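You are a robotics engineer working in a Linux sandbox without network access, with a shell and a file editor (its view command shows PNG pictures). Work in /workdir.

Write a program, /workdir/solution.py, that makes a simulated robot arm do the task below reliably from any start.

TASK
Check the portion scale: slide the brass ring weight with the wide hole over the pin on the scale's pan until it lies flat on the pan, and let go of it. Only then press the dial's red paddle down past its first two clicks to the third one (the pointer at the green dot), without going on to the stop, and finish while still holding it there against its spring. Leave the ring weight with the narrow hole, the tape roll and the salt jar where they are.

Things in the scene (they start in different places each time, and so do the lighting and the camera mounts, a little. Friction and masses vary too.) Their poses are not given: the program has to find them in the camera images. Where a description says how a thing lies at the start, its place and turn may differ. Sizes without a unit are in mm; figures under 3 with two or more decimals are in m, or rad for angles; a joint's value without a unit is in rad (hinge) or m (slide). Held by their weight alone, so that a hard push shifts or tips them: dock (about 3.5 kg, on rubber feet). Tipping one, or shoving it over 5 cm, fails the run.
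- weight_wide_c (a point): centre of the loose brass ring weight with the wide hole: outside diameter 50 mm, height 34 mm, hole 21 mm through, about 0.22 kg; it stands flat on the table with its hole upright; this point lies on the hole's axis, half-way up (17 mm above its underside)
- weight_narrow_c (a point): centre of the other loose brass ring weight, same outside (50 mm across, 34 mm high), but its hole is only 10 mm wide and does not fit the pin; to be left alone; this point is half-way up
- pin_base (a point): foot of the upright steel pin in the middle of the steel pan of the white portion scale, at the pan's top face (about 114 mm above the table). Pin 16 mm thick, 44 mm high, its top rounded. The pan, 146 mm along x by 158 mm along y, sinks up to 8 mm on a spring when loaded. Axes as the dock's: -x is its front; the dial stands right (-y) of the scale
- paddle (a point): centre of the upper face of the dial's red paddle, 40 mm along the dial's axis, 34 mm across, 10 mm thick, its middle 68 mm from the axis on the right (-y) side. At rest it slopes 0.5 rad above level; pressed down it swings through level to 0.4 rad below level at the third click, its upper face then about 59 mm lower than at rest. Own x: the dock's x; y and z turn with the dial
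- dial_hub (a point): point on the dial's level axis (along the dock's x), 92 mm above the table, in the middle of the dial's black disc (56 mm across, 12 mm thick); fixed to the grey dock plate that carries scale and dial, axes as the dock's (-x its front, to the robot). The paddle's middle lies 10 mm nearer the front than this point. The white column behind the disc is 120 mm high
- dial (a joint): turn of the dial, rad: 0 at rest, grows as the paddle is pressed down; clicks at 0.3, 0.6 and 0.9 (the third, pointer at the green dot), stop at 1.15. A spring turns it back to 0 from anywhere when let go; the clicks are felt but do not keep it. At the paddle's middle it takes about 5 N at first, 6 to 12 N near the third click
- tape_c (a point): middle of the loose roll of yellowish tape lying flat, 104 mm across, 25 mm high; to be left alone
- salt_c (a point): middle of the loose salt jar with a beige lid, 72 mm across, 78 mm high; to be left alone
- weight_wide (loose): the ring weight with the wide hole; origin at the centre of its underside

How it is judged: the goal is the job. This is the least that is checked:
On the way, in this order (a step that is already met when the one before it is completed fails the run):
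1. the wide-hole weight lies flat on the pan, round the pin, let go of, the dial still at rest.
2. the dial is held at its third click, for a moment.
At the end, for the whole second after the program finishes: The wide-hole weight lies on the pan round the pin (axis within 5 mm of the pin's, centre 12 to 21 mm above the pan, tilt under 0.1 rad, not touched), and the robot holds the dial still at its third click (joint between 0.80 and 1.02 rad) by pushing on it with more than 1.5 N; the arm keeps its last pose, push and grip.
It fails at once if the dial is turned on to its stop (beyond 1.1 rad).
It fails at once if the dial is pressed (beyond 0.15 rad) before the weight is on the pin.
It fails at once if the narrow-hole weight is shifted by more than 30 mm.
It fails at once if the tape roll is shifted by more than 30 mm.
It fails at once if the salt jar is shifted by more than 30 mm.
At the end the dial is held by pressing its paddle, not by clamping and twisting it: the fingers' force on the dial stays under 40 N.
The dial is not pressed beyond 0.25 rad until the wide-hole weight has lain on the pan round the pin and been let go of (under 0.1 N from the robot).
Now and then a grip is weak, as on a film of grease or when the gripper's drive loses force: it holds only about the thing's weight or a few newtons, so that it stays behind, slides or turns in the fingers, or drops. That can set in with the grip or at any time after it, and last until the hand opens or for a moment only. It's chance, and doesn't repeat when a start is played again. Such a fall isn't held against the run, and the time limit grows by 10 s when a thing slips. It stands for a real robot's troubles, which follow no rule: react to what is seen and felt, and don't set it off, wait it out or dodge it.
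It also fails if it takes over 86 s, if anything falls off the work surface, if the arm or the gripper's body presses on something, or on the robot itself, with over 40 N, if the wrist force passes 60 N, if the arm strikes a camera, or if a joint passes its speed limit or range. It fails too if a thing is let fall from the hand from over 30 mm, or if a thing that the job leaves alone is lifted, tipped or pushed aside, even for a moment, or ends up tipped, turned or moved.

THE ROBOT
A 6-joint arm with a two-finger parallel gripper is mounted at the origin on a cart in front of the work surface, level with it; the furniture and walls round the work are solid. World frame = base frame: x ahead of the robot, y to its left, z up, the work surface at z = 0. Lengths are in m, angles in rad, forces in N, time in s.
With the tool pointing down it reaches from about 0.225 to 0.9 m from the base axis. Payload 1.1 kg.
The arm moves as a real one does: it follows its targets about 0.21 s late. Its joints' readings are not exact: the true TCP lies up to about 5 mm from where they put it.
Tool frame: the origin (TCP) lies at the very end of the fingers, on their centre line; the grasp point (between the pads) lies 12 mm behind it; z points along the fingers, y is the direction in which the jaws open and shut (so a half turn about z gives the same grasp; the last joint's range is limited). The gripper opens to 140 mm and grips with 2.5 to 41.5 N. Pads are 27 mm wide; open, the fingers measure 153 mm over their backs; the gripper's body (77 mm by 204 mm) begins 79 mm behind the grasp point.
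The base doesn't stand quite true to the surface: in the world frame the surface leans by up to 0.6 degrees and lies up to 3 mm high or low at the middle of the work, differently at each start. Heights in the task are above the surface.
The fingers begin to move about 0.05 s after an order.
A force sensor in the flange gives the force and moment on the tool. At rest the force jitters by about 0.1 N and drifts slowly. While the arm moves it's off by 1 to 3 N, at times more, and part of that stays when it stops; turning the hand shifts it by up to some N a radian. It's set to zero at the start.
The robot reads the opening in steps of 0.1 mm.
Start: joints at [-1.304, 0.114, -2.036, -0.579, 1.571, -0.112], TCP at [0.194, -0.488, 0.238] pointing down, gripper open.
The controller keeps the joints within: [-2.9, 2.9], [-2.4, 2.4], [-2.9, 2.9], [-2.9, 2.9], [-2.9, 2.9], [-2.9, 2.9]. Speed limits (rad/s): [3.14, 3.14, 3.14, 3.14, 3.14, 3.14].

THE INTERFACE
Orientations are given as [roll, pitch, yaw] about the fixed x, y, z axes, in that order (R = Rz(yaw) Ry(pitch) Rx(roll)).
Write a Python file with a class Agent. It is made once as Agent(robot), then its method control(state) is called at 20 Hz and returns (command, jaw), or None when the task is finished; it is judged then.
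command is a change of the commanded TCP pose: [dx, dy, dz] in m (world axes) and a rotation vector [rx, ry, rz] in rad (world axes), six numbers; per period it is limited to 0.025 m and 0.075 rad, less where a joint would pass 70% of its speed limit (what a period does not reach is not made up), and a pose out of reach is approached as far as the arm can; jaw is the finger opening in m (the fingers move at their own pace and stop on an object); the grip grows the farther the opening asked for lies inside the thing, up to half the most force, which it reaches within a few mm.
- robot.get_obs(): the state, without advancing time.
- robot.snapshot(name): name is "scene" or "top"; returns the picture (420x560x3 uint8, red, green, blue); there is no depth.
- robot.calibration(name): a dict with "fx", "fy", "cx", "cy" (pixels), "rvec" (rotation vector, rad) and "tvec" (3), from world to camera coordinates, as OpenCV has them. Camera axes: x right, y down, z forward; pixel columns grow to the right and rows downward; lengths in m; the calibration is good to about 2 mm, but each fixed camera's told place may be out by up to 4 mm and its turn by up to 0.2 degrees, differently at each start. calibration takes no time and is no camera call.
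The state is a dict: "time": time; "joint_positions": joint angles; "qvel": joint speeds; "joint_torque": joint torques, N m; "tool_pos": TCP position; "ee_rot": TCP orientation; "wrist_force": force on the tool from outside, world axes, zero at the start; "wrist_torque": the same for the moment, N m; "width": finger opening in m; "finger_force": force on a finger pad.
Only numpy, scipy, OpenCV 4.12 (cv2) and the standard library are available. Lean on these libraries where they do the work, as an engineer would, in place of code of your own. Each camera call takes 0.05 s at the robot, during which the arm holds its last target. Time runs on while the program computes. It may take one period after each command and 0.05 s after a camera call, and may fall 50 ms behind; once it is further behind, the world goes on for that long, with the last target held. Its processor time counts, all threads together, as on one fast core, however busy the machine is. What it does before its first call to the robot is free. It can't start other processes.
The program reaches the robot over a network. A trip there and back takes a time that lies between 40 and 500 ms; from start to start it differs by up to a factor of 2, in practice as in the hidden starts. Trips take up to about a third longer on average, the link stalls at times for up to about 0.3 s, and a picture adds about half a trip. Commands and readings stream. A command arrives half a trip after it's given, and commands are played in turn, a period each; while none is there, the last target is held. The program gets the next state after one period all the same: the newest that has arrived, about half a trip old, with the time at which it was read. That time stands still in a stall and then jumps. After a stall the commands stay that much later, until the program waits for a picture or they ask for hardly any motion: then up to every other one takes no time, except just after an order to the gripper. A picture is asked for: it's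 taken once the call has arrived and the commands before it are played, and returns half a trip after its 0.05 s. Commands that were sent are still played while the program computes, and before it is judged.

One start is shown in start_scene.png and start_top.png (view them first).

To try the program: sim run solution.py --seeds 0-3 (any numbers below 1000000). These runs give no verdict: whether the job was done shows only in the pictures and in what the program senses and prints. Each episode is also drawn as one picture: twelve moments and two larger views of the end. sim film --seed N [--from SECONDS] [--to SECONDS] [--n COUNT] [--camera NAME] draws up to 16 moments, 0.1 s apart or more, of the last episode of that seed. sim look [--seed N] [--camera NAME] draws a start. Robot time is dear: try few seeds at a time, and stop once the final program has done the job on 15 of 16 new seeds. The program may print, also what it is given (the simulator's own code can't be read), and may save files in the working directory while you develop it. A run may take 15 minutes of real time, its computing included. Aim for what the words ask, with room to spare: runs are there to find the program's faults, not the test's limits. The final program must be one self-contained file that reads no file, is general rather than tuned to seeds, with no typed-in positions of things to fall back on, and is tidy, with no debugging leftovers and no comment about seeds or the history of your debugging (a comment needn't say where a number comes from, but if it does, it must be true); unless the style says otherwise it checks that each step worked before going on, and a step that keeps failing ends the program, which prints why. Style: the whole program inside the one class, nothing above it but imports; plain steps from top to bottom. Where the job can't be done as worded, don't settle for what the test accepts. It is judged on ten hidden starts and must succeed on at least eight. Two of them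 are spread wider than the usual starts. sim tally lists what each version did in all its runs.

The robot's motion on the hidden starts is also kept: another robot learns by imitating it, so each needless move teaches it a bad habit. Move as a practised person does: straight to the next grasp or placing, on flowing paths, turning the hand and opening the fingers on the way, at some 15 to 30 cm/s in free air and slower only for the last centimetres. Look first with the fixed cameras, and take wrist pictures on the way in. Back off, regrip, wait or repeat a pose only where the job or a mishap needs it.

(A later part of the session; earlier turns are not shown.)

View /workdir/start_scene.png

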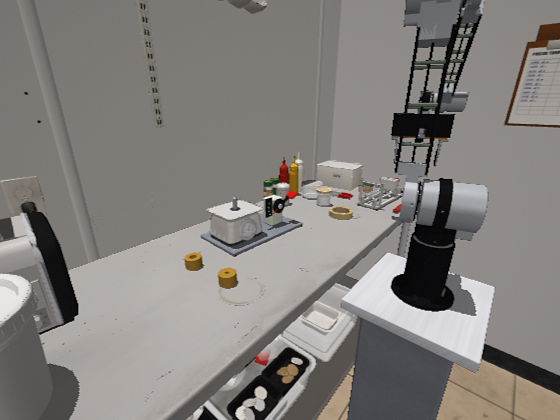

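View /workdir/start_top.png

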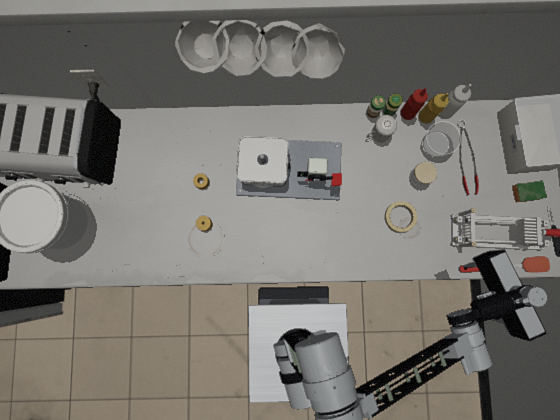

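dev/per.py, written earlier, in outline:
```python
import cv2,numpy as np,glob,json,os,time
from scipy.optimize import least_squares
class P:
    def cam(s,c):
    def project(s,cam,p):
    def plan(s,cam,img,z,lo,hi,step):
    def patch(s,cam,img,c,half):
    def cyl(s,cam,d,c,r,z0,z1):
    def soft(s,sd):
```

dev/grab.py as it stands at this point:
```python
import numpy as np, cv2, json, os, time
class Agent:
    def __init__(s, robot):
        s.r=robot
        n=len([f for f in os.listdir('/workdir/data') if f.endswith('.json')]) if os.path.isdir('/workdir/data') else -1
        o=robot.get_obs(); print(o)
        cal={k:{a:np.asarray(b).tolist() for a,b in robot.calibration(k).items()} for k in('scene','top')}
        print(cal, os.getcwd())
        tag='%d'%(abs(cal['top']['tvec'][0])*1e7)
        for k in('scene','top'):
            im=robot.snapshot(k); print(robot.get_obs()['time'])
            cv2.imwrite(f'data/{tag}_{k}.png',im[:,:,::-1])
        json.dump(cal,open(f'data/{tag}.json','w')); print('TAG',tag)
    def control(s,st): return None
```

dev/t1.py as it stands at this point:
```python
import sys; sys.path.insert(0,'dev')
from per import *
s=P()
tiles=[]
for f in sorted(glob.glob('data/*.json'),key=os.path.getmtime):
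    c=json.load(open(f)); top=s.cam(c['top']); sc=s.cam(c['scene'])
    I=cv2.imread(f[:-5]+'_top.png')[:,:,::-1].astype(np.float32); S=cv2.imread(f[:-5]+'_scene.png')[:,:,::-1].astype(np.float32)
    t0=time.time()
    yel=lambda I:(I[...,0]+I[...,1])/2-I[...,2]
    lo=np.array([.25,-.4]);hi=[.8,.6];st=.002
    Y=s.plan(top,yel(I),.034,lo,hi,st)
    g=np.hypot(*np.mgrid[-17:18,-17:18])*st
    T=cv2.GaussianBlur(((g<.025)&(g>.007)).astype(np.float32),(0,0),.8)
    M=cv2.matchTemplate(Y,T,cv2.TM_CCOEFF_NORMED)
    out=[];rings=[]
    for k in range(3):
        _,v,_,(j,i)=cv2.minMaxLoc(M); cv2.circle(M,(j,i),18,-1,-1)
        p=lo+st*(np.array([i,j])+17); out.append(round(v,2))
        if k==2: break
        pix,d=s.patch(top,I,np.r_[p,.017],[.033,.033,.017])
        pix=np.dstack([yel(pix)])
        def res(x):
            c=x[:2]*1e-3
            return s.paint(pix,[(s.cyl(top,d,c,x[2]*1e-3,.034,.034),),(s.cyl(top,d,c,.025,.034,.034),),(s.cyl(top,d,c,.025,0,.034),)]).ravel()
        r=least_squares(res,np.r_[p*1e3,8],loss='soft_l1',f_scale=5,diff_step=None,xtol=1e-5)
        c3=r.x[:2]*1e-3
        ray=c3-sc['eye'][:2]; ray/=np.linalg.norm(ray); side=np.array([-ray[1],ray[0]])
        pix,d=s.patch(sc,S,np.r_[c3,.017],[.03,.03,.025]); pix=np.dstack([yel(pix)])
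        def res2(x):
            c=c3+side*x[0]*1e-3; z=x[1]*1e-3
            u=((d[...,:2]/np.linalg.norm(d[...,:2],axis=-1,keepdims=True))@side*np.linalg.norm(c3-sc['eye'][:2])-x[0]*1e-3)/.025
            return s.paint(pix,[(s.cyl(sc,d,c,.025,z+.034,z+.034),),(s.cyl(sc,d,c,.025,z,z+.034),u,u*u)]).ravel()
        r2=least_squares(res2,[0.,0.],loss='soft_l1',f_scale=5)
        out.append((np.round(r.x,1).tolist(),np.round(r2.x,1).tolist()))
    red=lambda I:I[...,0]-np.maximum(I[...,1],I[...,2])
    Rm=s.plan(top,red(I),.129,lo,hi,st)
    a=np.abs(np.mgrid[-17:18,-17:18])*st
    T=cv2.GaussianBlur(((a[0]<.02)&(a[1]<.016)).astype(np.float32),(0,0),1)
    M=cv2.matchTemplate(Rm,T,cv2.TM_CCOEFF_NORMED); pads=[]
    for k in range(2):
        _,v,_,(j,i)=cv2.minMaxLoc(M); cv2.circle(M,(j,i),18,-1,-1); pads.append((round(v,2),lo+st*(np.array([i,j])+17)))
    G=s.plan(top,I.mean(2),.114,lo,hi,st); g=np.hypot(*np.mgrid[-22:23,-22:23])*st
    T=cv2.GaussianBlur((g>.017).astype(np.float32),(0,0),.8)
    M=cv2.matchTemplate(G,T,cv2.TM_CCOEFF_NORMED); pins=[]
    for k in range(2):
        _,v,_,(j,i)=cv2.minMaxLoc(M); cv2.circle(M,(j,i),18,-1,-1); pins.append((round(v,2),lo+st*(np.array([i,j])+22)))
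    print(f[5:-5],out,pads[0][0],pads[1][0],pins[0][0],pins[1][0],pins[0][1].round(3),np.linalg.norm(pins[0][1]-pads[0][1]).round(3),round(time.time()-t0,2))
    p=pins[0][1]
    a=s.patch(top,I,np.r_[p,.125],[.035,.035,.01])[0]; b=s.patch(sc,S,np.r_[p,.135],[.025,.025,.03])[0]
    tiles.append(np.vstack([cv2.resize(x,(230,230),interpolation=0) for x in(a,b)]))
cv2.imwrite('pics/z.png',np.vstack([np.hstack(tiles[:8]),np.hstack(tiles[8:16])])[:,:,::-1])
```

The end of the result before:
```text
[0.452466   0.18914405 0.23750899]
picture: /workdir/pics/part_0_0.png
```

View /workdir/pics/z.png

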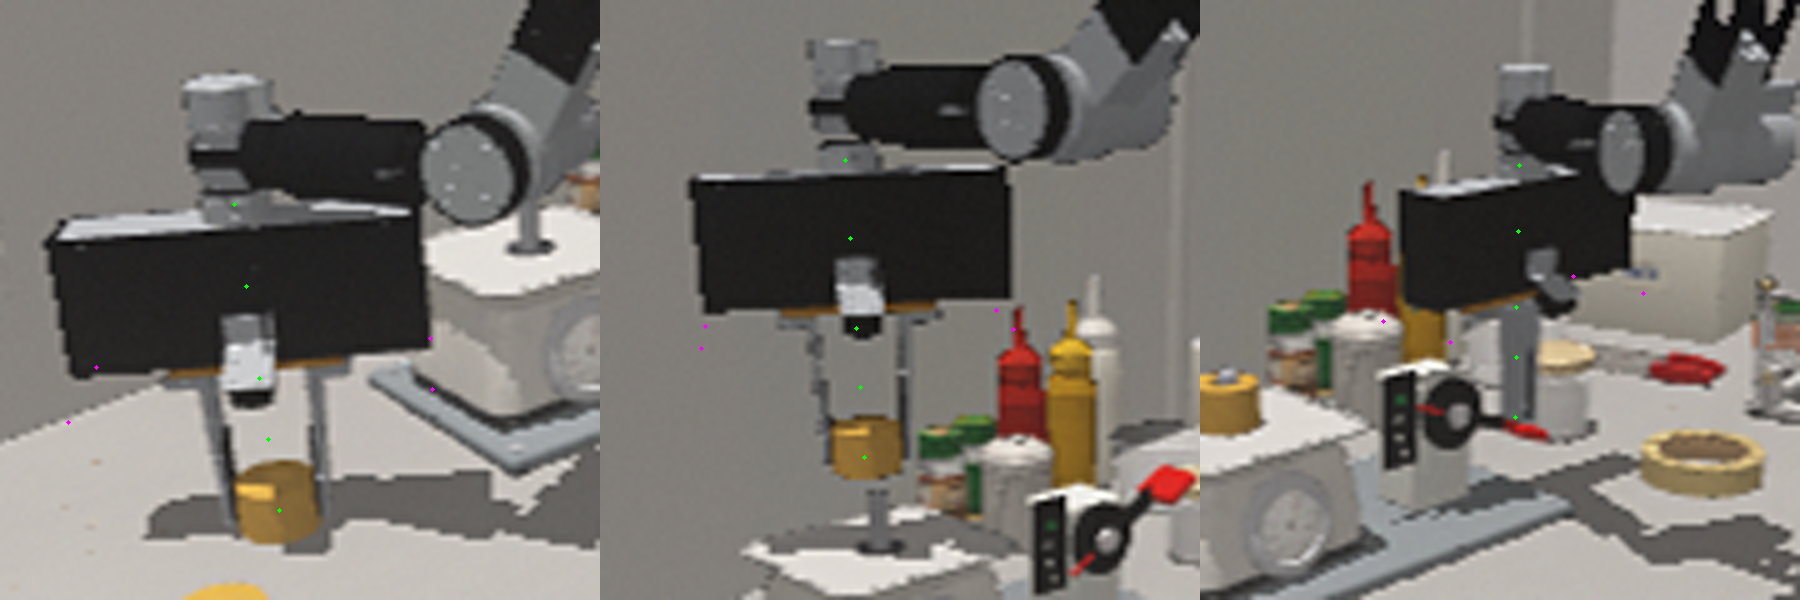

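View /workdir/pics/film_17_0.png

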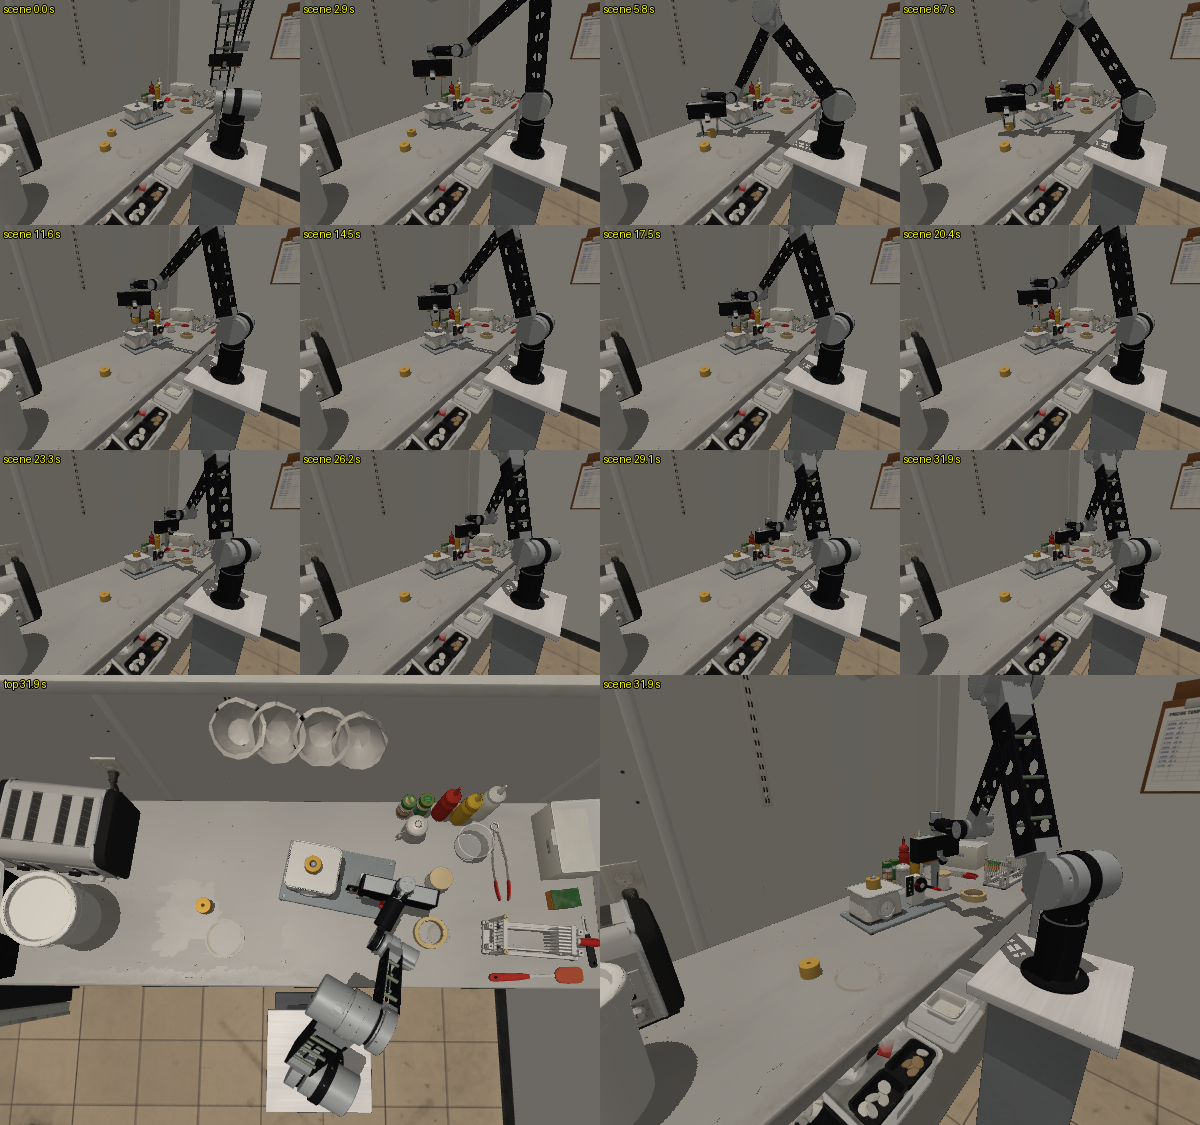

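```bash
cd /workdir; cat > dev/t4.py <<'E'
import sys; sys.path.insert(0,'dev')
from per import *
s=P(); out=[]
for t,pin,ang in(('594609',(.5814,.0217),-2.003),('566268',(.4532,.0829),-1.774),('501426',(.4832,.2203),-1.628)):
  c=json.load(open(f'data/{t}.json')); top=s.cam(c['top']); I=cv2.imread(f'data/{t}_top.png'); y=ang+1.78; row=[]
  M=np.eye(4); M[:2,:2]=[[np.cos(y),-np.sin(y)],[np.sin(y),np.cos(y)]]; M[:2,3]=pin
  for z in(.012,.12):
    x=s.plan(dict(P=top['P']@M),I,z,np.array([-.15,-.3]),[.1,.15],.0005).copy()
    for k in range(0,900,100): cv2.line(x,(k,0),(k,500),(0,255,0),1); cv2.line(x,(0,k),(900,k),(0,255,0),1)
    row.append(x)
  out.append(np.hstack(row))
cv2.imwrite('pics/z.png',np.vstack(out))
E
python dev/t4.py
```

View /workdir/pics/z.png

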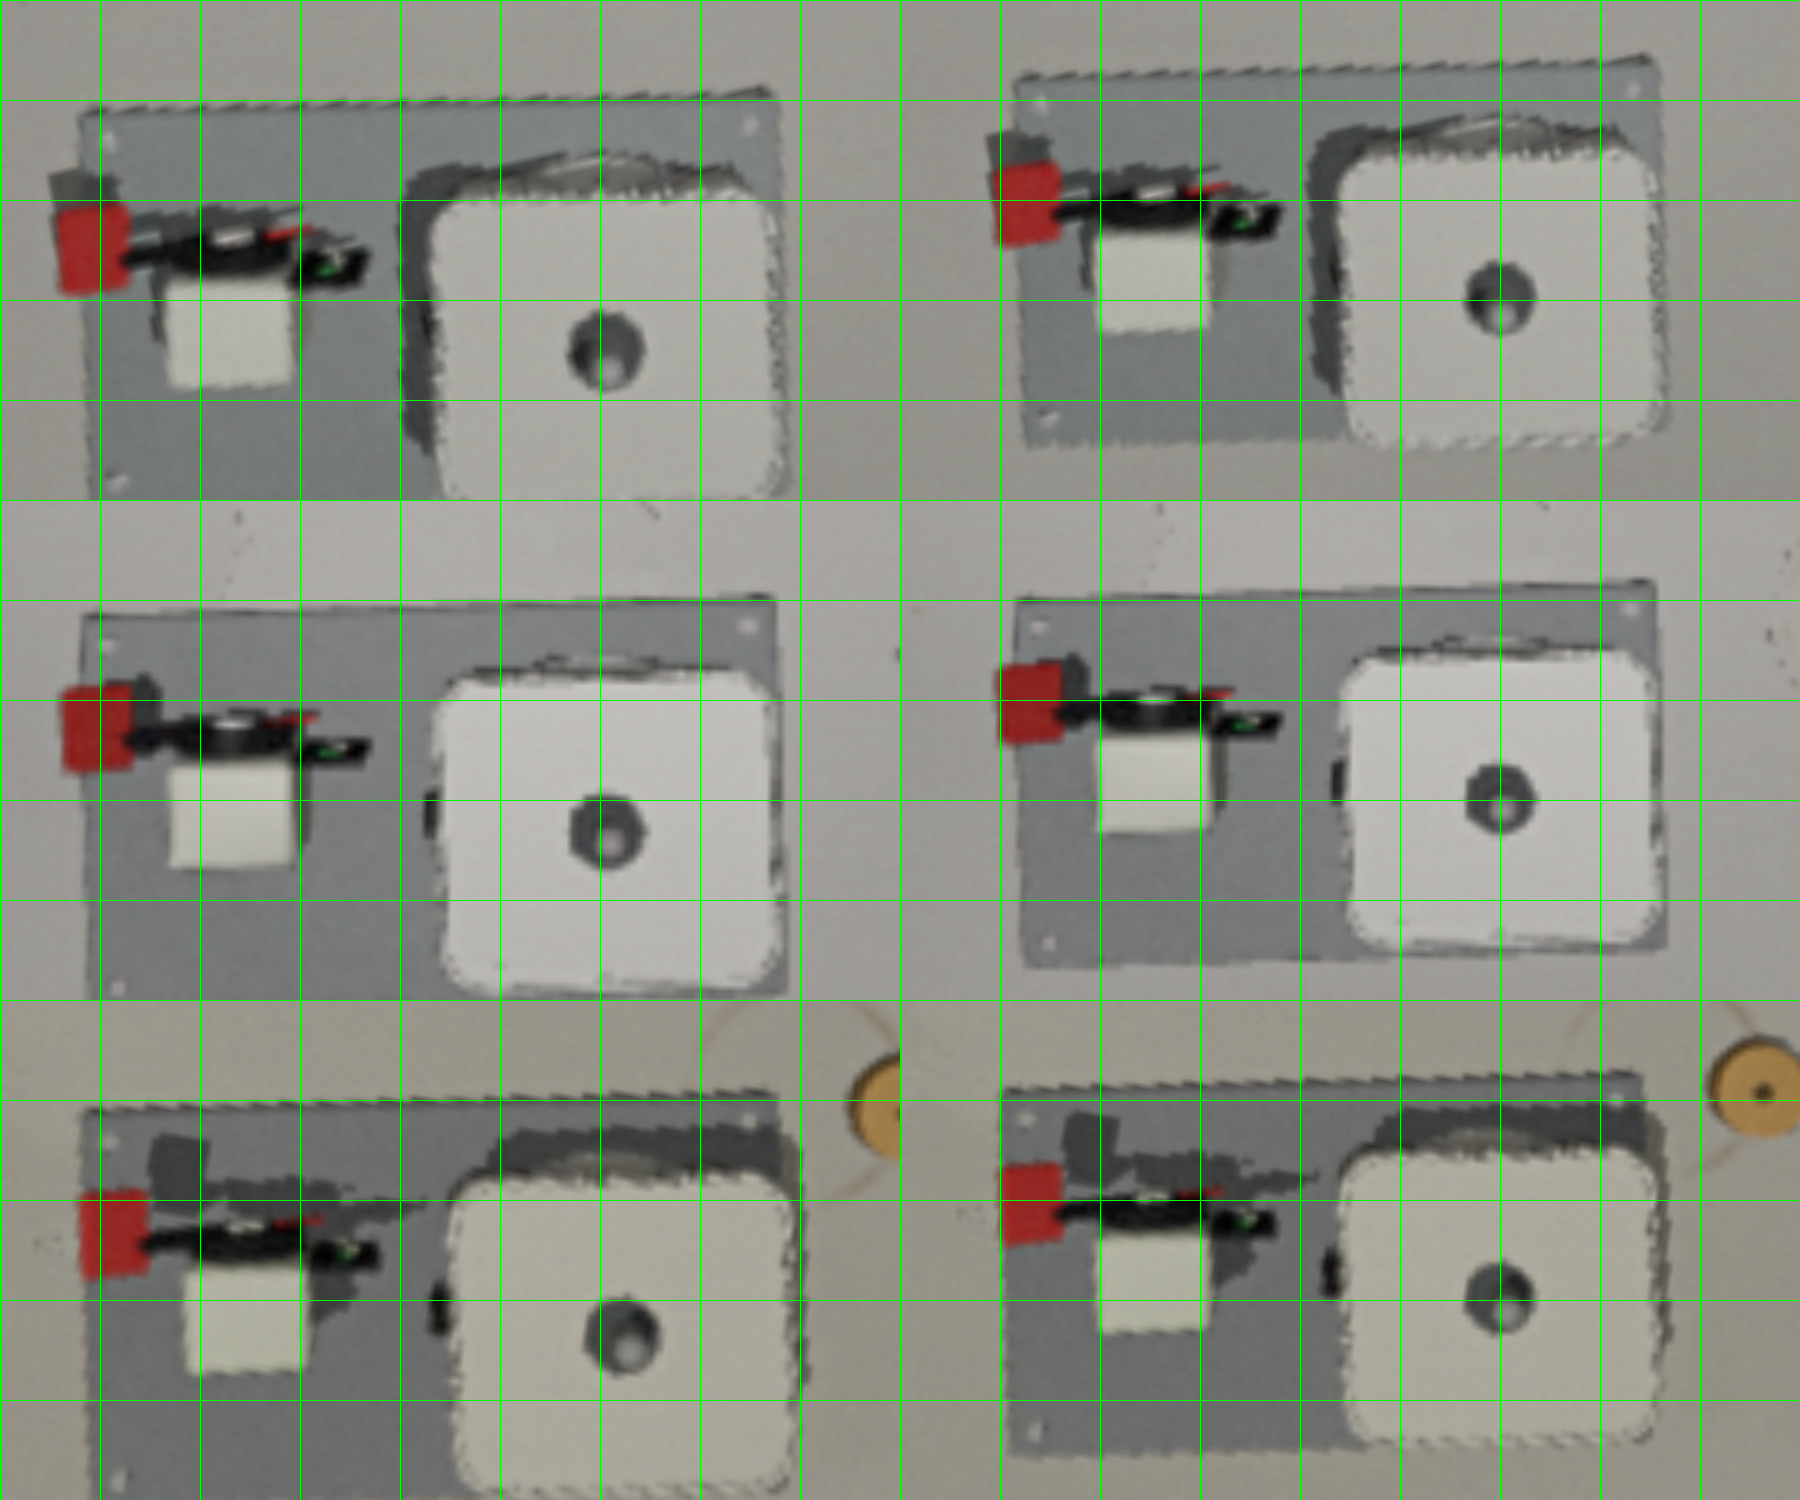

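```bash
cd /workdir; cat > solution.py <<'E'
import itertools

import cv2
import numpy as np
from scipy.optimize import least_squares
from scipy.spatial.transform import Rotation


class Agent:
    """Puts the wide-hole weight on the scale's pin, then holds the dial at its third click.

    The steps are generators that yield one command per period; job() lists them in order.
    Lengths are in m. The dock's frame has its origin on the table, under the pin.
    """

    PERIOD = 0.05
    UP = np.array([0.0, 0.0, 1.0])
    TRIES = 4

    # The things.
    RING_R, RING_H = 0.025, 0.034
    PAN_Z, PIN_TOP, PIN_R, FLANGE_R = 0.114, 0.158, 0.008, 0.0175
    HUB_Z, LEVER, REST_SLOPE, CLICK = 0.092, 0.068, 0.5, 0.3
    PADDLE_Z, PADDLE_RANGE, PADDLE_BEARING = 0.129, 0.2395, -1.81
    # Parts of the dock in its own frame: x from, x to, y from, y to, top.
    PLATE = (-0.100, 0.100, -0.260, 0.090, 0.012)
    SCALE = (-0.078, 0.075, -0.081, 0.081, PAN_Z)
    PIN = (-PIN_R, PIN_R, -PIN_R, PIN_R, PIN_TOP)
    DIAL = (-0.080, 0.015, -0.255, -0.105, 0.138)

    # The hand.
    PAD_DEPTH, PAD_HALF, FINGER = 0.012, 0.0135, 0.0065
    JAW_OPEN, JAW_GRIP = 0.080, 0.030
    GRIP_Z = 0.022  # grasp point above the weight's underside
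    SPEED, ACCEL, TURN_RATE = 0.28, 0.6, 1.2

    def __init__(self, robot):
        self.robot = robot
        self.top = self.camera(robot.calibration("top"))
        self.scene = self.camera(robot.calibration("scene"))
        self.state = robot.get_obs()
        self.pos = np.array(self.state["tool_pos"], float)
        self.rot = Rotation.from_euler("xyz", self.state["ee_rot"])
        self.jaw = self.state["width"]
        self.steps = self.job()

    def control(self, state):
        self.state = state
        try:
            return next(self.steps, None)
        except RuntimeError as reason:
            print("Stopped:", reason)
            return None

    # ------------------------------------------------------------------ the job

    def job(self):
        ring = self.survey()
        for _ in range(self.TRIES):
            if (yield from self.pick_up(ring)) and (yield from self.put_on_pin()):
                yield from self.go_over_paddle()
                if self.lies_on_pin():
                    break
            ring = yield from self.find_again()
        else:
            raise RuntimeError("the weight could not be put on the pin")
        yield from self.press_dial()

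    def survey(self):
        """Finds the dock and both weights; returns the underside centre of the wide-hole one."""
        top, self.backdrop = self.picture("top"), self.picture("scene")
        self.find_dock(top)
        rings = [self.fit_ring(top, xy, 0.0) for xy in self.spot_rings(top, 0.0, 2)]
        if len(rings) < 2:
            raise RuntimeError("two ring weights are not to be seen")
        (self.narrow, small), (wide, large) = sorted(rings, key=lambda ring: ring[1])
        if not small < 0.0075 < large:
            raise RuntimeError("the weights' holes cannot be told apart")
        self.pin_seen = self.fit_pin_from_side(self.backdrop)
        return wide

    def pick_up(self, ring):
        """Grips the upright weight whose underside centre is given; tells whether it is held."""
        rot = self.choose_grasp(ring + self.GRIP_Z * self.UP)
        tcp = ring + self.GRIP_Z * self.UP + rot.apply([0, 0, self.PAD_DEPTH])
        self.jaw = self.JAW_OPEN
        self.in_hand = ring - tcp
        yield from self.follow(self.route(tcp, rot, drop=0.04), rot)
        yield from self.wait(0.15)
        self.jaw = self.JAW_GRIP
        yield from self.wait(2.0, until=lambda: self.holding() or self.state["width"] < 0.04)
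        return self.holding()

    def put_on_pin(self):
        """Carries the weight over, lines it up by sight, slides it down and lets go."""
        hover = self.pin + (self.PIN_TOP + 0.02) * self.UP - self.in_hand
        if not (yield from self.follow(self.route(hover, self.rot, rise=0.025, loaded=True),
                                       abort=lambda: not self.holding())):
            return False
        yield from self.wait(0.2)
        offset = self.ring_from_pin(self.PIN_TOP + 0.02)
        if offset is None or not self.holding():
            return False
        sideways, height = offset
        # Closing the fingers moved the weight along the jaw's axis by an unknown amount, so
        # most of the error that is seen lies that way.
        jaw_axis, side = self.rot.apply([0, 1, 0]), self.side(self.pin)
        spread = 16 * np.outer(jaw_axis, jaw_axis) + 2 * np.eye(3)
        seat = self.state["tool_pos"] - height * self.UP - sideways * spread @ side / (side @ spread @ side)

        for _ in range(self.TRIES):
            push = yield from self.slide_down(seat)
            if not self.holding():
                return False
            if push is None:
                break
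            yield from self.follow([self.pos, seat + 0.054 * self.UP], speed=0.1)
            seat[:2] += 0.004 * push[:2] / np.linalg.norm(push[:2])
            yield from self.settle()
        else:
            raise RuntimeError("the weight does not go over the pin")
        self.jaw = self.JAW_OPEN
        yield from self.wait(0.25)
        return True

    def slide_down(self, seat):
        """Lowers the weight until the pan bears it. Returns None, or the force that stopped it."""
        free = np.array(self.state["wrist_force"])
        start, rubbing = self.pos.copy(), 0.0
        speed = 0.0
        while self.holding():
            force = self.state["wrist_force"] - free
            gap = self.state["tool_pos"][2] - seat[2]
            if gap > 0.012:
                if force[2] > 14:
                    return force
                rubbing = force[2] if gap < 0.03 else 0.0
            elif force[2] > 8 or (gap < 0.003 and force[2] > max(rubbing, 0) + 1.5) or gap < -0.007:
                break
            # The readings come late, so the target is never let run far ahead of them.
            left = self.pos[2] - seat[2]
            lead = self.state["tool_pos"][2] - self.pos[2]
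            wanted = np.interp(left, [-0.009, -0.003, 0.0, 0.01], [0.0, 0.004, 0.015, 0.045])
            speed = min(speed + 0.01, wanted, np.interp(lead, [0.02, 0.035], [0.045, 0.0]))
            z = self.pos[2] - speed * self.PERIOD
            share = np.clip((start[2] - z) / max(start[2] - seat[2] - 0.05, 0.002), 0, 1)
            yield self.command(np.r_[(start + self.ease(share) * (seat - start))[:2], z])
        return None

    def go_over_paddle(self):
        """Lifts the hand clear and takes it over the paddle, turning and closing it on the way."""
        rot = self.hand(self.dock_yaw)
        path = self.route(self.tip_at(0.0) + 0.02 * self.UP, rot, rise=0.03, drop=0.005)
        yield from self.follow(path, rot, shut=True)

    def lies_on_pin(self):
        offset = self.ring_from_pin(self.PAN_Z)
        return offset is not None and abs(offset[0]) < 0.006 and -0.009 < offset[1] < 0.004

    def press_dial(self):
        """Takes the paddle round its arc, reading the dial's angle from the clicks that are felt."""
        goal = 3 * self.CLICK + 0.01
        free = self.state["wrist_force"][2]
        angles = np.linspace(-0.45, 1.2, 166)
        arc = np.array([self.tip_at(a) for a in angles])
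        turn = np.interp(-self.pos[2], -arc[:, 2], angles)
        felt, ahead, rate, still = {}, None, 0.0, 0
        for _ in range(int(12 / self.PERIOD)):
            reached = np.interp(-self.state["tool_pos"][2], -arc[:, 2], angles)
            force = self.state["wrist_force"][2] - free
            felt[round(reached, 2)] = force
            ahead = self.dial_ahead(felt)
            if force > 22:
                raise RuntimeError("the paddle does not give way")
            if ahead is None and reached > 0.3:
                raise RuntimeError("the paddle is not felt under the fingers")
            target = 0.55 if ahead is None else goal - ahead
            rate = min(rate + 0.1, 0.45)
            turn += np.clip(4 * (target - turn), -rate, rate) * self.PERIOD
            resting = ahead is not None and abs(target - turn) < 0.01 and abs(reached - turn) < 0.05
            still = still + 1 if resting and self.at_rest() else 0
            if still >= 6:
                if force < 2.5:
                    raise RuntimeError("the paddle has slipped from under the fingers")
                return
            yield self.command(self.tip_at(turn))
        raise RuntimeError("the dial does not come to rest at its third click")

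    def dial_ahead(self, felt):
        """How far the dial is ahead of the angle planned, from forces by planned angle; None before contact."""
        planned, force = np.array(sorted(felt.items())).T
        touching = force > 3.0
        if touching.sum() < 3:
            return None
        first = np.argmax(touching)
        ahead = -planned[max(first - 1, 0):first + 1].mean()
        use = planned + ahead > 0.1
        if planned[-1] + ahead > 0.5 and use.sum() > 10:
            # Each click is a notch: the force dips before it and rises through it.
            phase = 2 * np.pi * (planned[use] + ahead) / self.CLICK
            basis = np.c_[np.sin(phase), np.cos(phase), phase, np.ones_like(phase)]
            sine, cosine = np.linalg.lstsq(basis, force[use], rcond=None)[0][:2]
            if np.hypot(sine, cosine) > 0.4:
                ahead += np.clip(np.arctan2(cosine, sine) * self.CLICK / (2 * np.pi), -0.08, 0.08)
        return ahead

    def tip_at(self, angle):
        """Where the shut fingertips are when they rest on the paddle's middle at this dial angle."""
        slope = self.REST_SLOPE - max(angle, 0.0)
        out = self.LEVER * np.cos(slope) - 0.005 * np.sin(slope)
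        up = self.LEVER * np.sin(slope) + 0.005 * np.cos(slope) + self.FINGER * abs(np.tan(slope))
        return self.hub + self.dock.apply([0, -out, up - self.LEVER * min(angle, 0.0)])

    def find_again(self):
        raise RuntimeError("lost")
        yield

    # ------------------------------------------------------------------ moving

    def command(self, pos, rot=None):
        rot = self.rot if rot is None else rot
        change = np.r_[pos - self.pos, (rot * self.rot.inv()).as_rotvec()]
        self.pos, self.rot = np.array(pos), rot
        return change, self.jaw

    def wait(self, seconds, until=lambda: False):
        for _ in range(round(seconds / self.PERIOD)):
            if until():
                return
            yield self.command(self.pos)

    def settle(self):
        yield from self.wait(2.0, until=lambda: self.at_rest()
                             and np.linalg.norm(self.state["tool_pos"] - self.pos) < 0.004)

    def at_rest(self):
        return np.abs(self.state["qvel"]).max() < 0.015

    def holding(self):
        return 0.044 < self.state["width"] < 0.055

    @staticmethod
    def ease(share):
        share = np.clip(share, 0, 1)
        return share * share * (3 - 2 * share)

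    @staticmethod
    def hand(yaw, lean=0.0):
        """The hand pointing down, its body leaning towards its own x."""
        return Rotation.from_euler("xyz", [np.pi, lean, yaw])

    def turning(self, path, rot):
        """Distance along a path, and the hand's turn at each point; it turns only well away from the ends."""
        along = np.r_[0, np.cumsum(np.linalg.norm(np.diff(path, axis=0), axis=1))]
        margin = min(0.05, along[-1] / 4)
        share = self.ease((along - margin) / (along[-1] - 2 * margin))
        return along, np.outer(share, (rot * self.rot.inv()).as_rotvec())

    def follow(self, path, rot=None, speed=SPEED, abort=lambda: False, shut=False):
        """Runs along a path in one smooth stroke; returns False if it was broken off."""
        path = np.asarray(path)
        if len(path) == 2:
            path = np.linspace(*path, 40)
        along, turn = self.turning(path, self.rot if rot is None else rot)
        tangent = np.gradient(path, along, axis=0)
        bend = np.linalg.norm(np.gradient(tangent, along, axis=0), axis=1)
        twist = np.linalg.norm(np.gradient(turn, along, axis=0), axis=1)
        limit = np.minimum(np.sqrt(self.ACCEL / (bend + 1e-6)), self.TURN_RATE / (twist + 1e-6)).clip(max=speed)
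        limit[[0, -1]] = 0
        pace = np.sqrt((limit ** 2 + 2 * self.ACCEL * np.abs(along[:, None] - along)).min(axis=1))
        times = np.r_[0, np.cumsum(2 * np.diff(along) / (pace[1:] + pace[:-1]))]
        marks = np.interp(np.arange(0, times[-1] + self.PERIOD, self.PERIOD), times, along)
        marks = np.convolve(np.pad(marks, 2, "edge"), np.ones(3) / 3, "valid")[1:]
        start, poses = self.rot, np.c_[path, turn]
        for mark in marks:
            if abort():
                return False
            pose = np.array([np.interp(mark, along, column) for column in poses.T])
            if shut and mark > 0.4 * along[-1]:
                self.jaw = 0.0
            yield self.command(pose[:3], Rotation.from_rotvec(pose[3:]) * start)
        return True

    def route(self, goal, rot, rise=0.0, drop=0.0, loaded=False):
        """The shortest arch to the goal that keeps clear of things, with straight ends if asked for."""
        a, b = self.pos + rise * self.UP, goal + drop * self.UP
        t = np.linspace(0, 1, 60)[:, None]
        points = self.hand_points(loaded)
        best, best_cost = None, np.inf
        for lift, fall in itertools.product((0.0, 0.04, 0.08, 0.12, 0.17, 0.22, 0.28), repeat=2):
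            if (rise and not lift) or (drop and not fall):
                continue
            c, d = a + lift * self.UP, b + fall * self.UP
            arch = (1 - t) ** 3 * a + 3 * t * (1 - t) * ((1 - t) * c + t * d) + t ** 3 * b
            path = np.vstack([np.linspace(self.pos, a, 8)[:-1 if rise else 0], arch,
                              np.linspace(b, goal, 8)[1 if drop else 8:]])
            along, turn = self.turning(path, rot)
            if along[-1] > best_cost:
                continue
            turned = (Rotation.from_rotvec(turn[::3]) * self.rot).as_matrix()
            room = self.clearance(path[::3, None] + points @ turned.transpose(0, 2, 1))
            # Near either end the path may be as tight as that end is.
            needed = np.minimum(room[0] + 0.15 * along[::3], room[-1] + 0.15 * (along[-1] - along[::3]))
            cost = along[-1] + 30 * np.max(np.minimum(needed - 0.008, 0.025) - room).clip(0)
            if cost < best_cost:
                best, best_cost = path, cost
        return best

    def hand_points(self, loaded=False):
        """Points on the open fingers, the body's underside and the bracket at its side, in the tool frame."""
        y = self.JAW_OPEN / 2 + self.FINGER
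        points = list(itertools.product((-self.PAD_HALF, self.PAD_HALF), (-y, y), (0, -0.03, -0.06)))
        points += itertools.product((-0.0385, 0.0385), np.linspace(-0.102, 0.102, 7), [-0.091])
        points += itertools.product([-0.075], (-0.015, 0.015), [-0.085])
        if loaded:
            round_ = np.arange(8) * np.pi / 4
            rim = self.RING_R * np.c_[np.cos(round_), np.sin(round_), np.zeros(8)]
            points += list(self.rot.inv().apply(rim + self.in_hand))
        return np.array(points)

    def clearance(self, points):
        """Least distance of each set of world points from the scale, the dial and the other weight."""
        x, y, z = np.moveaxis((points - self.pin) @ self.dock.as_matrix(), -1, 0)
        gaps = [(np.linalg.norm(points[..., :2] - self.narrow[:2], axis=-1) - self.RING_R, 0 * z, z - self.RING_H)]
        for x0, x1, y0, y1, top in (self.PLATE, self.SCALE, self.PIN, self.DIAL):
            gaps.append((np.maximum(x0 - x, x - x1), np.maximum(y0 - y, y - y1), z - top))
        gaps = np.array(gaps)
        distance = np.linalg.norm(gaps.clip(0), axis=1) + gaps.max(axis=1).clip(max=0)
        return distance.min(axis=(0, -1))

    def choose_grasp(self, point):
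        """The hand's turn for a grasp: with room all round, and the jaw across the scene camera's view."""
        side = self.side(self.pin)
        liked = np.arctan2(-side[0], side[1])
        yaws = liked + np.arange(-1.5, 1.51, 0.05)
        rots = [self.hand(yaw) for yaw in yaws]
        points = point + np.array([rot.apply(self.hand_points() + [0, 0, self.PAD_DEPTH]) for rot in rots])
        room = self.clearance(points)
        best = np.argmin((yaws - liked) ** 2 + 150 * (0.022 - room).clip(0))
        if room[best] < 0.002:
            raise RuntimeError("there is no room to grasp the weight")
        return rots[best]

    # ------------------------------------------------------------------ seeing

    def picture(self, name):
        image = self.robot.snapshot(name).astype(np.float32)
        self.state = self.robot.get_obs()
        return image

    def find_dock(self, image):
        """Finds the pin's dark flange and the red paddle, as the pair that lies the right way apart."""
        pins = self.spot(image.mean(axis=2), self.PAN_Z, 0.044, lambda x, y: np.hypot(x, y) > self.FLANGE_R, 3)
        paddles = self.spot(self.redness(image), self.PADDLE_Z, 0.034,
                            lambda x, y: (abs(x) < 0.02) & (abs(y) < 0.016), 4)
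        pairs = [(s + t, pin, paddle) for (s, pin), (t, paddle) in itertools.product(pins, paddles)
                 if abs(np.linalg.norm(pin - paddle) - self.PADDLE_RANGE) < 0.012 and min(s, t) > 0.6]
        if not pairs:
            raise RuntimeError("the scale's pin and the dial's paddle are not to be seen")
        _, pin, paddle = max(pairs, key=lambda pair: pair[0])

        pixels, rays = self.patch(self.top, image.mean(axis=2), np.r_[pin, self.PAN_Z], [0.028, 0.028, 0])

        def misfit(x):
            centre, shadow = pin + x[:2], self.pin_shadow(self.top, rays, pin + x[:2], self.PAN_Z, x[2:])
            return self.unexplained(pixels, [
                [self.cylinder(self.top, rays, centre, 0.006, self.PIN_TOP - 0.004, 0)],
                [self.cylinder(self.top, rays, centre, self.PIN_R, self.PAN_Z, 0.036)],
                [self.cylinder(self.top, rays, centre, self.FLANGE_R, self.PAN_Z, 0), shadow], [shadow]])

        starts = [np.array([0, 0, 0.025 * np.cos(a), 0.025 * np.sin(a)]) for a in np.arange(12) * np.pi / 6]
        x = self.fit(misfit, min(starts, key=lambda x: np.abs(misfit(x)).sum()))
        self.pin, self.shadow = np.r_[pin + x[:2], 0], x[2:]
        self.dock_yaw = np.arctan2(*(paddle - self.pin[:2])[::-1]) - self.PADDLE_BEARING
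        self.dock = Rotation.from_euler("z", self.dock_yaw)
        reach = self.LEVER * np.cos(self.REST_SLOPE) - 0.005 * np.sin(self.REST_SLOPE)
        self.hub = np.r_[paddle, self.HUB_Z] + self.dock.apply([0, reach, 0])

    def fit_pin_from_side(self, image):
        """Where the scene camera puts the pin's foot: sideways and upwards of where the top camera does."""
        side, foot = self.side(self.pin), self.pin + self.PAN_Z * self.UP
        pixels, rays = self.patch(self.scene, image.mean(axis=2), foot + 0.005 * self.UP, [0.03, 0.03, 0.025])
        across = rays @ side / np.linalg.norm(rays[..., :2], axis=-1)

        def cover(x, radius, height):
            return self.cylinder(self.scene, rays, foot + x[0] * side, radius, self.PAN_Z + x[1], height)

        def misfit(x, weight):
            shadow = self.pin_shadow(self.scene, rays, (foot + x[0] * side)[:2], self.PAN_Z + x[1], self.shadow)
            return self.unexplained(pixels, [[cover(x, self.PIN_R, 0.04), 100 * across],
                                             [cover(x, self.FLANGE_R, 0), shadow], [shadow]], weight)

        def darkness(x):
            shape, round_ = cover(x, self.FLANGE_R, 0), cover(x, 0.034, 0)
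            around = round_ * (1 - np.maximum(shape, cover(x, self.PIN_R, 0.04)))
            return np.average(pixels, weights=around) - np.average(pixels, weights=shape)

        start = max(itertools.product(np.arange(-0.012, 0.0121, 0.003), repeat=2), key=darkness)
        weight = cover(start, 0.04, 0)
        return self.fit(lambda x: misfit(x, weight), np.array(start))

    def spot_rings(self, image, level, count):
        found = self.spot(self.brassiness(image), level + self.RING_H, 0.034,
                          lambda x, y: (np.hypot(x, y) < self.RING_R) & (np.hypot(x, y) > 0.007), count)
        return [xy for score, xy in found if score > 0.8]

    def fit_ring(self, image, xy, level):
        """Underside centre and hole radius of an upright weight in the top picture."""
        pixels, rays = self.patch(self.top, self.brassiness(image), np.r_[xy, level + 0.017], [0.033, 0.033, 0.017])

        def misfit(x):
            return self.unexplained(pixels, [
                [self.cylinder(self.top, rays, xy + x[:2], x[2], level + self.RING_H, 0)],
                [self.cylinder(self.top, rays, xy + x[:2], self.RING_R, level + self.RING_H, 0)],
                [self.cylinder(self.top, rays, xy + x[:2], self.RING_R, level, self.RING_H)]])

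        x = self.fit(misfit, np.array([0, 0, 0.0075]))
        return np.r_[xy + x[:2], level], x[2]

    def ring_from_pin(self, level):
        """Looks from the side for the weight over the pin, its underside near this level.

        Returns how far it is to the side of the pin and above the pan, or None if it is not there.
        """
        image, side = self.picture("scene"), self.side(self.pin)
        base = self.pin + self.pin_seen[0] * side + (level + self.pin_seen[1]) * self.UP
        box = base + 0.01 * self.UP, [0.035, 0.035, 0.045]
        pixels, rays = self.patch(self.scene, self.brassiness(image), *box)
        behind, _ = self.patch(self.scene, self.brassiness(self.backdrop), *box)

        def cover(x, radius=self.RING_R):
            return self.cylinder(self.scene, rays, base + x[0] * side, radius, base[2] + x[1], self.RING_H)

        def misfit(x, pixels, weight=None):
            shape = cover(x)
            return self.unexplained(pixels, [[shape], [1 - shape, behind]], weight)

        starts = itertools.product(np.arange(-0.012, 0.0121, 0.006), np.arange(-0.024, 0.0121, 0.006))
        start = np.array(min(starts, key=lambda x: np.square(misfit(x, pixels)).sum()))
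        brass = np.percentile(pixels[cover(start) > 0.95], 35)
        if brass < np.median(pixels[cover(start) < 0.05]) + 15:
            return None
        # Lit and shaded brass count alike, and what the nearer finger may hide is left out.
        pixels = 60 * np.minimum(pixels / brass, 1)
        weight = np.ones(pixels.shape)
        x = self.fit(lambda x: misfit(x, pixels), start)
        if self.holding():
            jaw_axis, pad_axis = self.rot.apply([[0, 1, 0], [1, 0, 0]])
            jaw_axis *= np.sign(jaw_axis @ (self.scene["eye"] - base))
            for shift in np.linspace(-0.016, 0.016, 7):
                finger = base + x[0] * side + 0.029 * jaw_axis + shift * pad_axis
                weight *= 1 - self.cylinder(self.scene, rays, finger, 0.004, base[2] + 0.005, 0.06)
            x = self.fit(lambda x: misfit(x, pixels, weight), x)
        return x[0], level + x[1] - self.PAN_Z

    def side(self, point):
        """The level direction that runs across the scene camera's view of a point."""
        x, y = (point - self.scene["eye"])[:2]
        return np.array([-y, x, 0]) / np.hypot(x, y)

    def spot(self, image, z, half, shape, count):
        """Best matches, as (score, xy), of a flat shape at height z in the top picture of the work surface."""
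        step, corner, size = 0.002, np.array([0.18, -0.45]), (540, 330)
        to_pixels = self.top["matrix"] @ [[0, step, corner[0]], [step, 0, corner[1]], [0, 0, z], [0, 0, 1]]
        plan = cv2.warpPerspective(image, to_pixels, size, flags=cv2.INTER_LINEAR | cv2.WARP_INVERSE_MAP)
        n = round(half / step)
        template = cv2.GaussianBlur(shape(*np.mgrid[-n:n + 1, -n:n + 1] * step).astype(np.float32), (0, 0), 0.8)
        scores = cv2.matchTemplate(plan, template, cv2.TM_CCOEFF_NORMED)
        found = []
        for _ in range(count):
            _, score, _, (column, row) = cv2.minMaxLoc(scores)
            cv2.circle(scores, (column, row), n, -1, -1)
            found.append((score, corner + step * np.array([row + n, column + n])))
        return found

    @staticmethod
    def brassiness(image):
        return (image[..., 0] + image[..., 1]) / 2 - image[..., 2]

    @staticmethod
    def redness(image):
        return image[..., 0] - np.maximum(image[..., 1], image[..., 2])

    @staticmethod
    def camera(told):
        turn, shift = cv2.Rodrigues(np.array(told["rvec"], float))[0], np.array(told["tvec"], float)
        lens = np.array([[told["fx"], 0, told["cx"]], [0, told["fy"], told["cy"]], [0, 0, 1]])
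        return {"matrix": lens @ np.c_[turn, shift], "to_ray": np.linalg.inv(lens @ turn), "eye": -turn.T @ shift}

    @staticmethod
    def patch(camera, image, centre, half):
        """The pixels that show a box in the world, and their rays."""
        corners = centre + np.array(list(itertools.product((-1, 1), repeat=3))) * half
        seen = np.c_[corners, np.ones(8)] @ camera["matrix"].T
        seen = (seen[:, :2] / seen[:, 2:]).clip(0, np.array(image.shape[1::-1]) - 2).astype(int)
        (u0, v0), (u1, v1) = seen.min(axis=0), seen.max(axis=0) + 2
        v, u = np.mgrid[v0:v1, u0:u1]
        return image[v, u], np.dstack([u, v, np.ones_like(u)]) @ camera["to_ray"].T

    def cylinder(self, camera, rays, centre, radius, bottom, height):
        """How much of each pixel an upright cylinder covers."""
        slope = rays[..., :2] / rays[..., 2:]
        ground = camera["eye"][:2] - slope * camera["eye"][2] - centre[:2]
        z = np.clip(-(ground * slope).sum(axis=-1) / (slope * slope).sum(axis=-1), bottom, bottom + height)
        return self.coverage(np.linalg.norm(ground + slope * z[..., None], axis=-1) - radius)

    def pin_shadow(self, camera, rays, centre, z, end):
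        """How much of each pixel the pin's shadow covers, when it ends this far from the pin."""
        hit = camera["eye"][:2] + rays[..., :2] / rays[..., 2:] * (z - camera["eye"][2]) - centre
        share = np.clip(hit @ end / (end @ end + 1e-9), 0, 1)
        return self.coverage(np.linalg.norm(hit - share[..., None] * end, axis=-1) - self.PIN_R)

    @staticmethod
    def coverage(distance):
        """Turns a signed distance from an outline into a mask with an edge one pixel wide."""
        return 0.5 - 0.5 * np.tanh(distance / (0.55 * np.hypot(*np.gradient(distance)) + 1e-9))

    @staticmethod
    def unexplained(pixels, layers, weight=None):
        """What is left of a patch after painting layers, [mask, shadings...] from the front, in their best tones."""
        columns, bare = [], np.ones(pixels.shape)
        for mask, *shadings in layers:
            shown = bare * mask
            bare = bare - shown
            columns += [shown] + [shown * shading for shading in shadings]
        weight = np.ones(pixels.size) if weight is None else weight.ravel()
        basis = np.dstack(columns + [bare]).reshape(pixels.size, -1) * weight[:, None]
        values = pixels.ravel() * weight
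        return values - basis @ np.linalg.solve(basis.T @ basis + 1e-4 * np.eye(basis.shape[1]), basis.T @ values)

    @staticmethod
    def fit(misfit, start):
        """Robust least squares over lengths, each kept within 30 mm of its start."""
        result = least_squares(lambda mm: misfit(start + (mm - 30) / 1000), np.full(len(start), 30.0),
                               bounds=(0, 60), loss="soft_l1", f_scale=6, xtol=1e-4, max_nfev=15)
        return start + (result.x - 30) / 1000
E
cat > dev/mk.py <<'E'
import sys
src=open('/workdir/solution.py').read().replace('class Agent:','class Base:')
src+='''
import pickle,time,os
class Agent(Base):
    def __init__(s,r):
        s.log=[];s.pics=[];s.ev=[];s.cal={k:r.calibration(k) for k in('top','scene')};s.tag=''
        super().__init__(r); s.id='%d'%(abs(s.cal['top']['tvec'][0])*1e7); s.slow=0
    def say(s,*a): print('%.2f'%s.state['time'],*a)
    def picture(s,n):
        im=super().picture(n); s.pics.append((n,im.astype(np.uint8),s.state,s.pos.copy(),s.rot.as_rotvec())); return im
    def control(s,st):
        c=super().control(st); s.log.append(dict(st,cmd=s.pos.copy(),jaw=s.jaw,tag=s.tag))
        if c is None:
            print('ID',s.id,'ahead',getattr(s,'ah',None),'Fz',st['wrist_force'][2].round(1)); pickle.dump((s.log,s.pics,s.cal),open('/workdir/runs/%s.pkl'%s.id,'wb'))
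        elif HOOK: c=HOOK(s,c)
        return c
    def survey(s):
        r=super().survey(); s.say('ring',np.round(r,3),'narrow',s.narrow.round(3),'pin',s.pin.round(3),'yaw',round(s.dock_yaw,2),'seen',(s.pin_seen*1e3).round(1)); return r
    def ring_from_pin(s,l):
        r=super().ring_from_pin(l); s.say('sight',None if r is None else np.round(np.array(r)*1e3,1)); return r
    def dial_ahead(s,f):
        r=super().dial_ahead(f); s.ah=r and round(r,3); return r
    def slide_down(s,seat):
        s.tag='slide';n=len(s.log);f0=s.state['wrist_force']; r=yield from super().slide_down(seat)
        F=np.array([l['wrist_force']-f0 for l in s.log[n:] if l['tool_pos'][2]>seat[2]+.008] or [f0*0])
        s.say('slid',r,'maxlat %.1f maxz %.1f gap %.1f cmdgap %.1f'%(np.hypot(*F.T[:2]).max(),F[:,2].max(),1e3*(s.state['tool_pos'][2]-seat[2]),1e3*(s.pos[2]-seat[2]))); s.tag='rel'; return r
def wrap(n):
    def f(s,*a,**k):
        s.tag=n; r=yield from getattr(Base,n)(s,*a,**k); s.say(n,'->',r,np.round(s.rot.as_euler('xyz')[1:],2) if n=='pick_up' else ''); return r
    setattr(Agent,n,f)
for n in('pick_up','put_on_pin','go_over_paddle','press_dial','find_again','stand_up'): wrap(n)
HOOK=None
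'''
if len(sys.argv)>1: src+=open(sys.argv[1]).read()
open('/workdir/dev/logged.py','w').write(src)
E
cat > dev/off.py <<'E'
import sys,glob,json,os,time,cv2,numpy as np,pickle
sys.path.insert(0,'/workdir'); from solution import Agent
class R:
    def __init__(s,f): s.f=f; s.c=json.load(open(f))
    def calibration(s,n): return s.c[n]
    def snapshot(s,n): return cv2.imread(s.f[:-5]+f'_{n}.png')[:,:,::-1]
    def get_obs(s): return dict(tool_pos=np.array([.194,-.487,.238]),ee_rot=[np.pi,0,-1.19],width=.14)
if __name__=='__main__':
  import itertools
  for f in sorted(glob.glob('data/*.json'),key=os.path.getmtime):
    a=Agent(R(f)); t=time.time(); r=a.survey(); t1=time.time()
    rot=a.choose_grasp(r+[0,0,.022]); p=a.route(r+[0,0,.01],rot,drop=.04); t2=time.time(); n=len(list(a.follow(p,rot)))
    a.in_hand=np.array([0,0,-.01]); q=a.route(a.pin+[0,0,.188],rot,rise=.025,loaded=True); m=len(list(a.follow(q)))
    a.pos=a.pin+[0,0,.12]; k=len(list(a.go_over_paddle()))
    print(f[5:-5],r.round(3),a.pin.round(4),(a.pin_seen*1e3).round(1),round(a.dock_yaw,2),rot.as_euler('xyz')[2].round(2),'t %.2f %.2f'%(t1-t,t2-t1),p[:,2].max().round(3),q[:,2].max().round(3),n,m,k)
E
mkdir -p runs; python dev/off.py
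```

```text
594609 [0.569 0.258 0.   ] [0.5814 0.0217 0.    ] [-7.3 -0.3] -0.2 -0.77 t 0.21 0.01 0.238 0.196 79 37 37
629819 [0.485 0.233 0.   ] [0.6834 0.0946 0.    ] [-1.5 -6. ] -0.16 -0.64 t 0.22 0.01 0.238 0.196 76 37 37
501426 [0.643 0.3   0.   ] [0.4832 0.2203 0.    ] [-0.5 -0.7] 0.18 -0.21 t 0.20 0.01 0.24 0.199 85 34 37
566268 [0.622 0.281 0.   ] [0.4532 0.0829 0.    ] [ 4.1 -1.8] 0.04 -0.83 t 0.20 0.01 0.25 0.196 83 38 40
547017 [0.472 0.243 0.   ] [0.4957 0.0925 0.    ] [4.5 1.3] -0.08 -1.45 t 0.21 0.02 0.252 0.198 77 34 47
296115 [0.469 0.23  0.   ] [0.5102 0.0404 0.    ] [2.3 4.3] -0.05 -0.9 t 0.23 0.01 0.238 0.199 75 35 40
537796 [0.606 0.319 0.   ] [0.5955 0.0027 0.    ] [4.5 4.7] -0.16 -0.8 t 0.24 0.01 0.244 0.195 85 42 37
319324 [0.613 0.316 0.   ] [0.4909 0.0257 0.    ] [-3.3 -2.1] -0.1 -0.83 t 0.23 0.01 0.246 0.195 84 42 38
521661 [0.372 0.283 0.   ] [0.588  0.0949 0.    ] [3.2 2.8] 0.11 -0.71 t 0.21 0.01 0.238 0.196 77 40 39
403621 [0.543 0.296 0.   ] [0.5947 0.0882 0.    ] [-1.   1.8] -0.14 -0.72 t 0.23 0.01 0.238 0.199 81 36 37
599189 [0.492 0.358 0.   ] [0.5064 0.0218 0.    ] [-6.3 -3.3] 0.11 -0.85 t 0.21 0.01 0.244 0.196 85 43 41
466271 [0.407 0.279 0.   ] [ 0.5211 -0.0334  0.    ] [ 3.1 -2.4] -0.19 -0.86 t 0.22 0.01 0.238 0.195 77 44 38
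294032 [0.547 0.412 0.   ] [0.6492 0.0343 0.    ] [-3.2  4. ] -0.12 -0.74 t 0.25 0.01 0.238 0.195 89 47 37
645558 [0.488 0.439 0.   ] [0.5095 0.14   0.    ] [-0.3  1.4] 0.15 -0.75 t 0.26 0.01 0.238 0.196 89 41 40
648621 [0.504 0.372 0.   ] [0.5327 0.0303 0.    ] [-3.9  0.8] -0.1 -0.82 t 0.19 0.01 0.244 0.195 86 44 38
599038 [0.492 0.263 0.   ] [0.5839 0.0153 0.    ] [-5.1 -4.7] -0.18 -0.22 t 0.16 0.01 0.238 0.196 78 38 37
```

```bash
cd /workdir; python dev/mk.py; sim run dev/logged.py --seeds 1-5
```

```text
seed 1: ran (19.08 s, 0.11 s of it while the program computed)
  peaks (forces smoothed over 0.04 s; joint_speed as a share of its limit): {'wrist_N': 12.72, 'joint_speed': 0.42}
  printed:
    0.88 ring [0.643 0.3   0.   ] narrow [0.366 0.352 0.   ] pin [0.483 0.22  0.   ] yaw 0.18 seen [-0.5 -0.7]
    5.97 pick_up -> True [ 0.   -0.21]
    8.44 sight [ 6.9 61.9]
    10.89 slid None maxlat 2.1 maxz 1.3 gap -1.1 cmdgap -4.5
    11.12 put_on_pin -> True 
    12.93 go_over_paddle -> None 
    13.52 sight [-1.2 -2.4]
    17.39 press_dial -> None 
    ID 501426 ahead -0.023 Fz 7.3
seed 2: ran (18.83 s, 0.11 s of it while the program computed)
  peaks (forces smoothed over 0.04 s; joint_speed as a share of its limit): {'wrist_N': 13.11, 'joint_speed': 0.43}
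  printed:
    0.81 ring [0.485 0.233 0.   ] narrow [0.463 0.342 0.   ] pin [0.683 0.095 0.   ] yaw -0.16 seen [-1.5 -6. ]
    5.44 pick_up -> True [ 0.   -0.64]
    8.04 sight [ 6.4 64.3]
    10.62 slid None maxlat 1.3 maxz 0.6 gap -1.2 cmdgap -4.9
    10.87 put_on_pin -> True 
    12.68 go_over_paddle -> None 
    13.28 sight [ 0.7 -2.3]
    17.22 press_dial -> None 
    ID 629819 ahead -0.05 Fz 6.1
seed 3: ran (21.31 s, 0.11 s of it while the program computed)
  peaks (forces smoothed over 0.04 s; joint_speed as a share of its limit): {'wrist_N': 11.49, 'joint_speed': 0.54}
  printed:
    1.02 ring [0.623 0.281 0.   ] narrow [0.412 0.321 0.   ] pin [0.453 0.083 0.   ] yaw 0.04 seen [ 4.1 -1.8]
    6.06 pick_up -> True [ 0.   -0.83]
    8.77 sight [ 1.3 66.3]
    11.39 slid None maxlat 4.6 maxz 1.8 gap -0.5 cmdgap -4.4
    11.62 put_on_pin -> True 
    13.62 go_over_paddle -> None 
    14.26 sight [-1.4 -3.2]
    19.62 press_dial -> None 
    ID 566268 ahead -0.068 Fz 4.1
seed 4: ran (18.4 s, 0.11 s of it while the program computed)
  peaks (forces smoothed over 0.04 s; joint_speed as a share of its limit): {'wrist_N': 12.37, 'joint_speed': 0.51}
  printed:
    0.65 ring [0.606 0.319 0.   ] narrow [0.407 0.343 0.   ] pin [0.595 0.003 0.   ] yaw -0.16 seen [4.2 4.6]
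    5.72 pick_up -> True [ 0.  -0.8]
    8.45 sight [ 1.7 62.2]
    10.65 slid None maxlat 1.6 maxz 1.2 gap -0.4 cmdgap -4.1
    10.87 put_on_pin -> True 
    12.74 go_over_paddle -> None 
    13.17 sight [-1.1 -2.4]
    16.87 press_dial -> None 
    ID 537796 ahead 0.025 Fz 8.1
seed 5: ran (18.51 s, 0.08 s of it while the program computed)
  peaks (forces smoothed over 0.04 s; joint_speed as a share of its limit): {'wrist_N': 12.43, 'joint_speed': 0.5}
  printed:
    0.72 ring [0.472 0.243 0.   ] narrow [0.538 0.334 0.   ] pin [0.496 0.092 0.   ] yaw -0.08 seen [4.5 1.3]
    5.30 pick_up -> True [ 0.   -1.45]
    7.65 sight [ 1.3 65. ]
    9.91 slid None maxlat 1.2 maxz 1.2 gap -0.1 cmdgap -4.0
    10.16 put_on_pin -> True 
    12.51 go_over_paddle -> None 
    12.96 sight [ 0.1 -2.4]
    16.96 press_dial -> None 
    ID 547017 ahead -0.06 Fz 5.6
seed 1 drawn, picture: /workdir/pics/film_22_1.png
seed 2 drawn, picture: /workdir/pics/film_22_2.png
seed 3 drawn, picture: /workdir/pics/film_22_3.png
seed 4 drawn, picture: /workdir/pics/film_22_4.png
seed 5 drawn, picture: /workdir/pics/film_22_5.png
5 run
```

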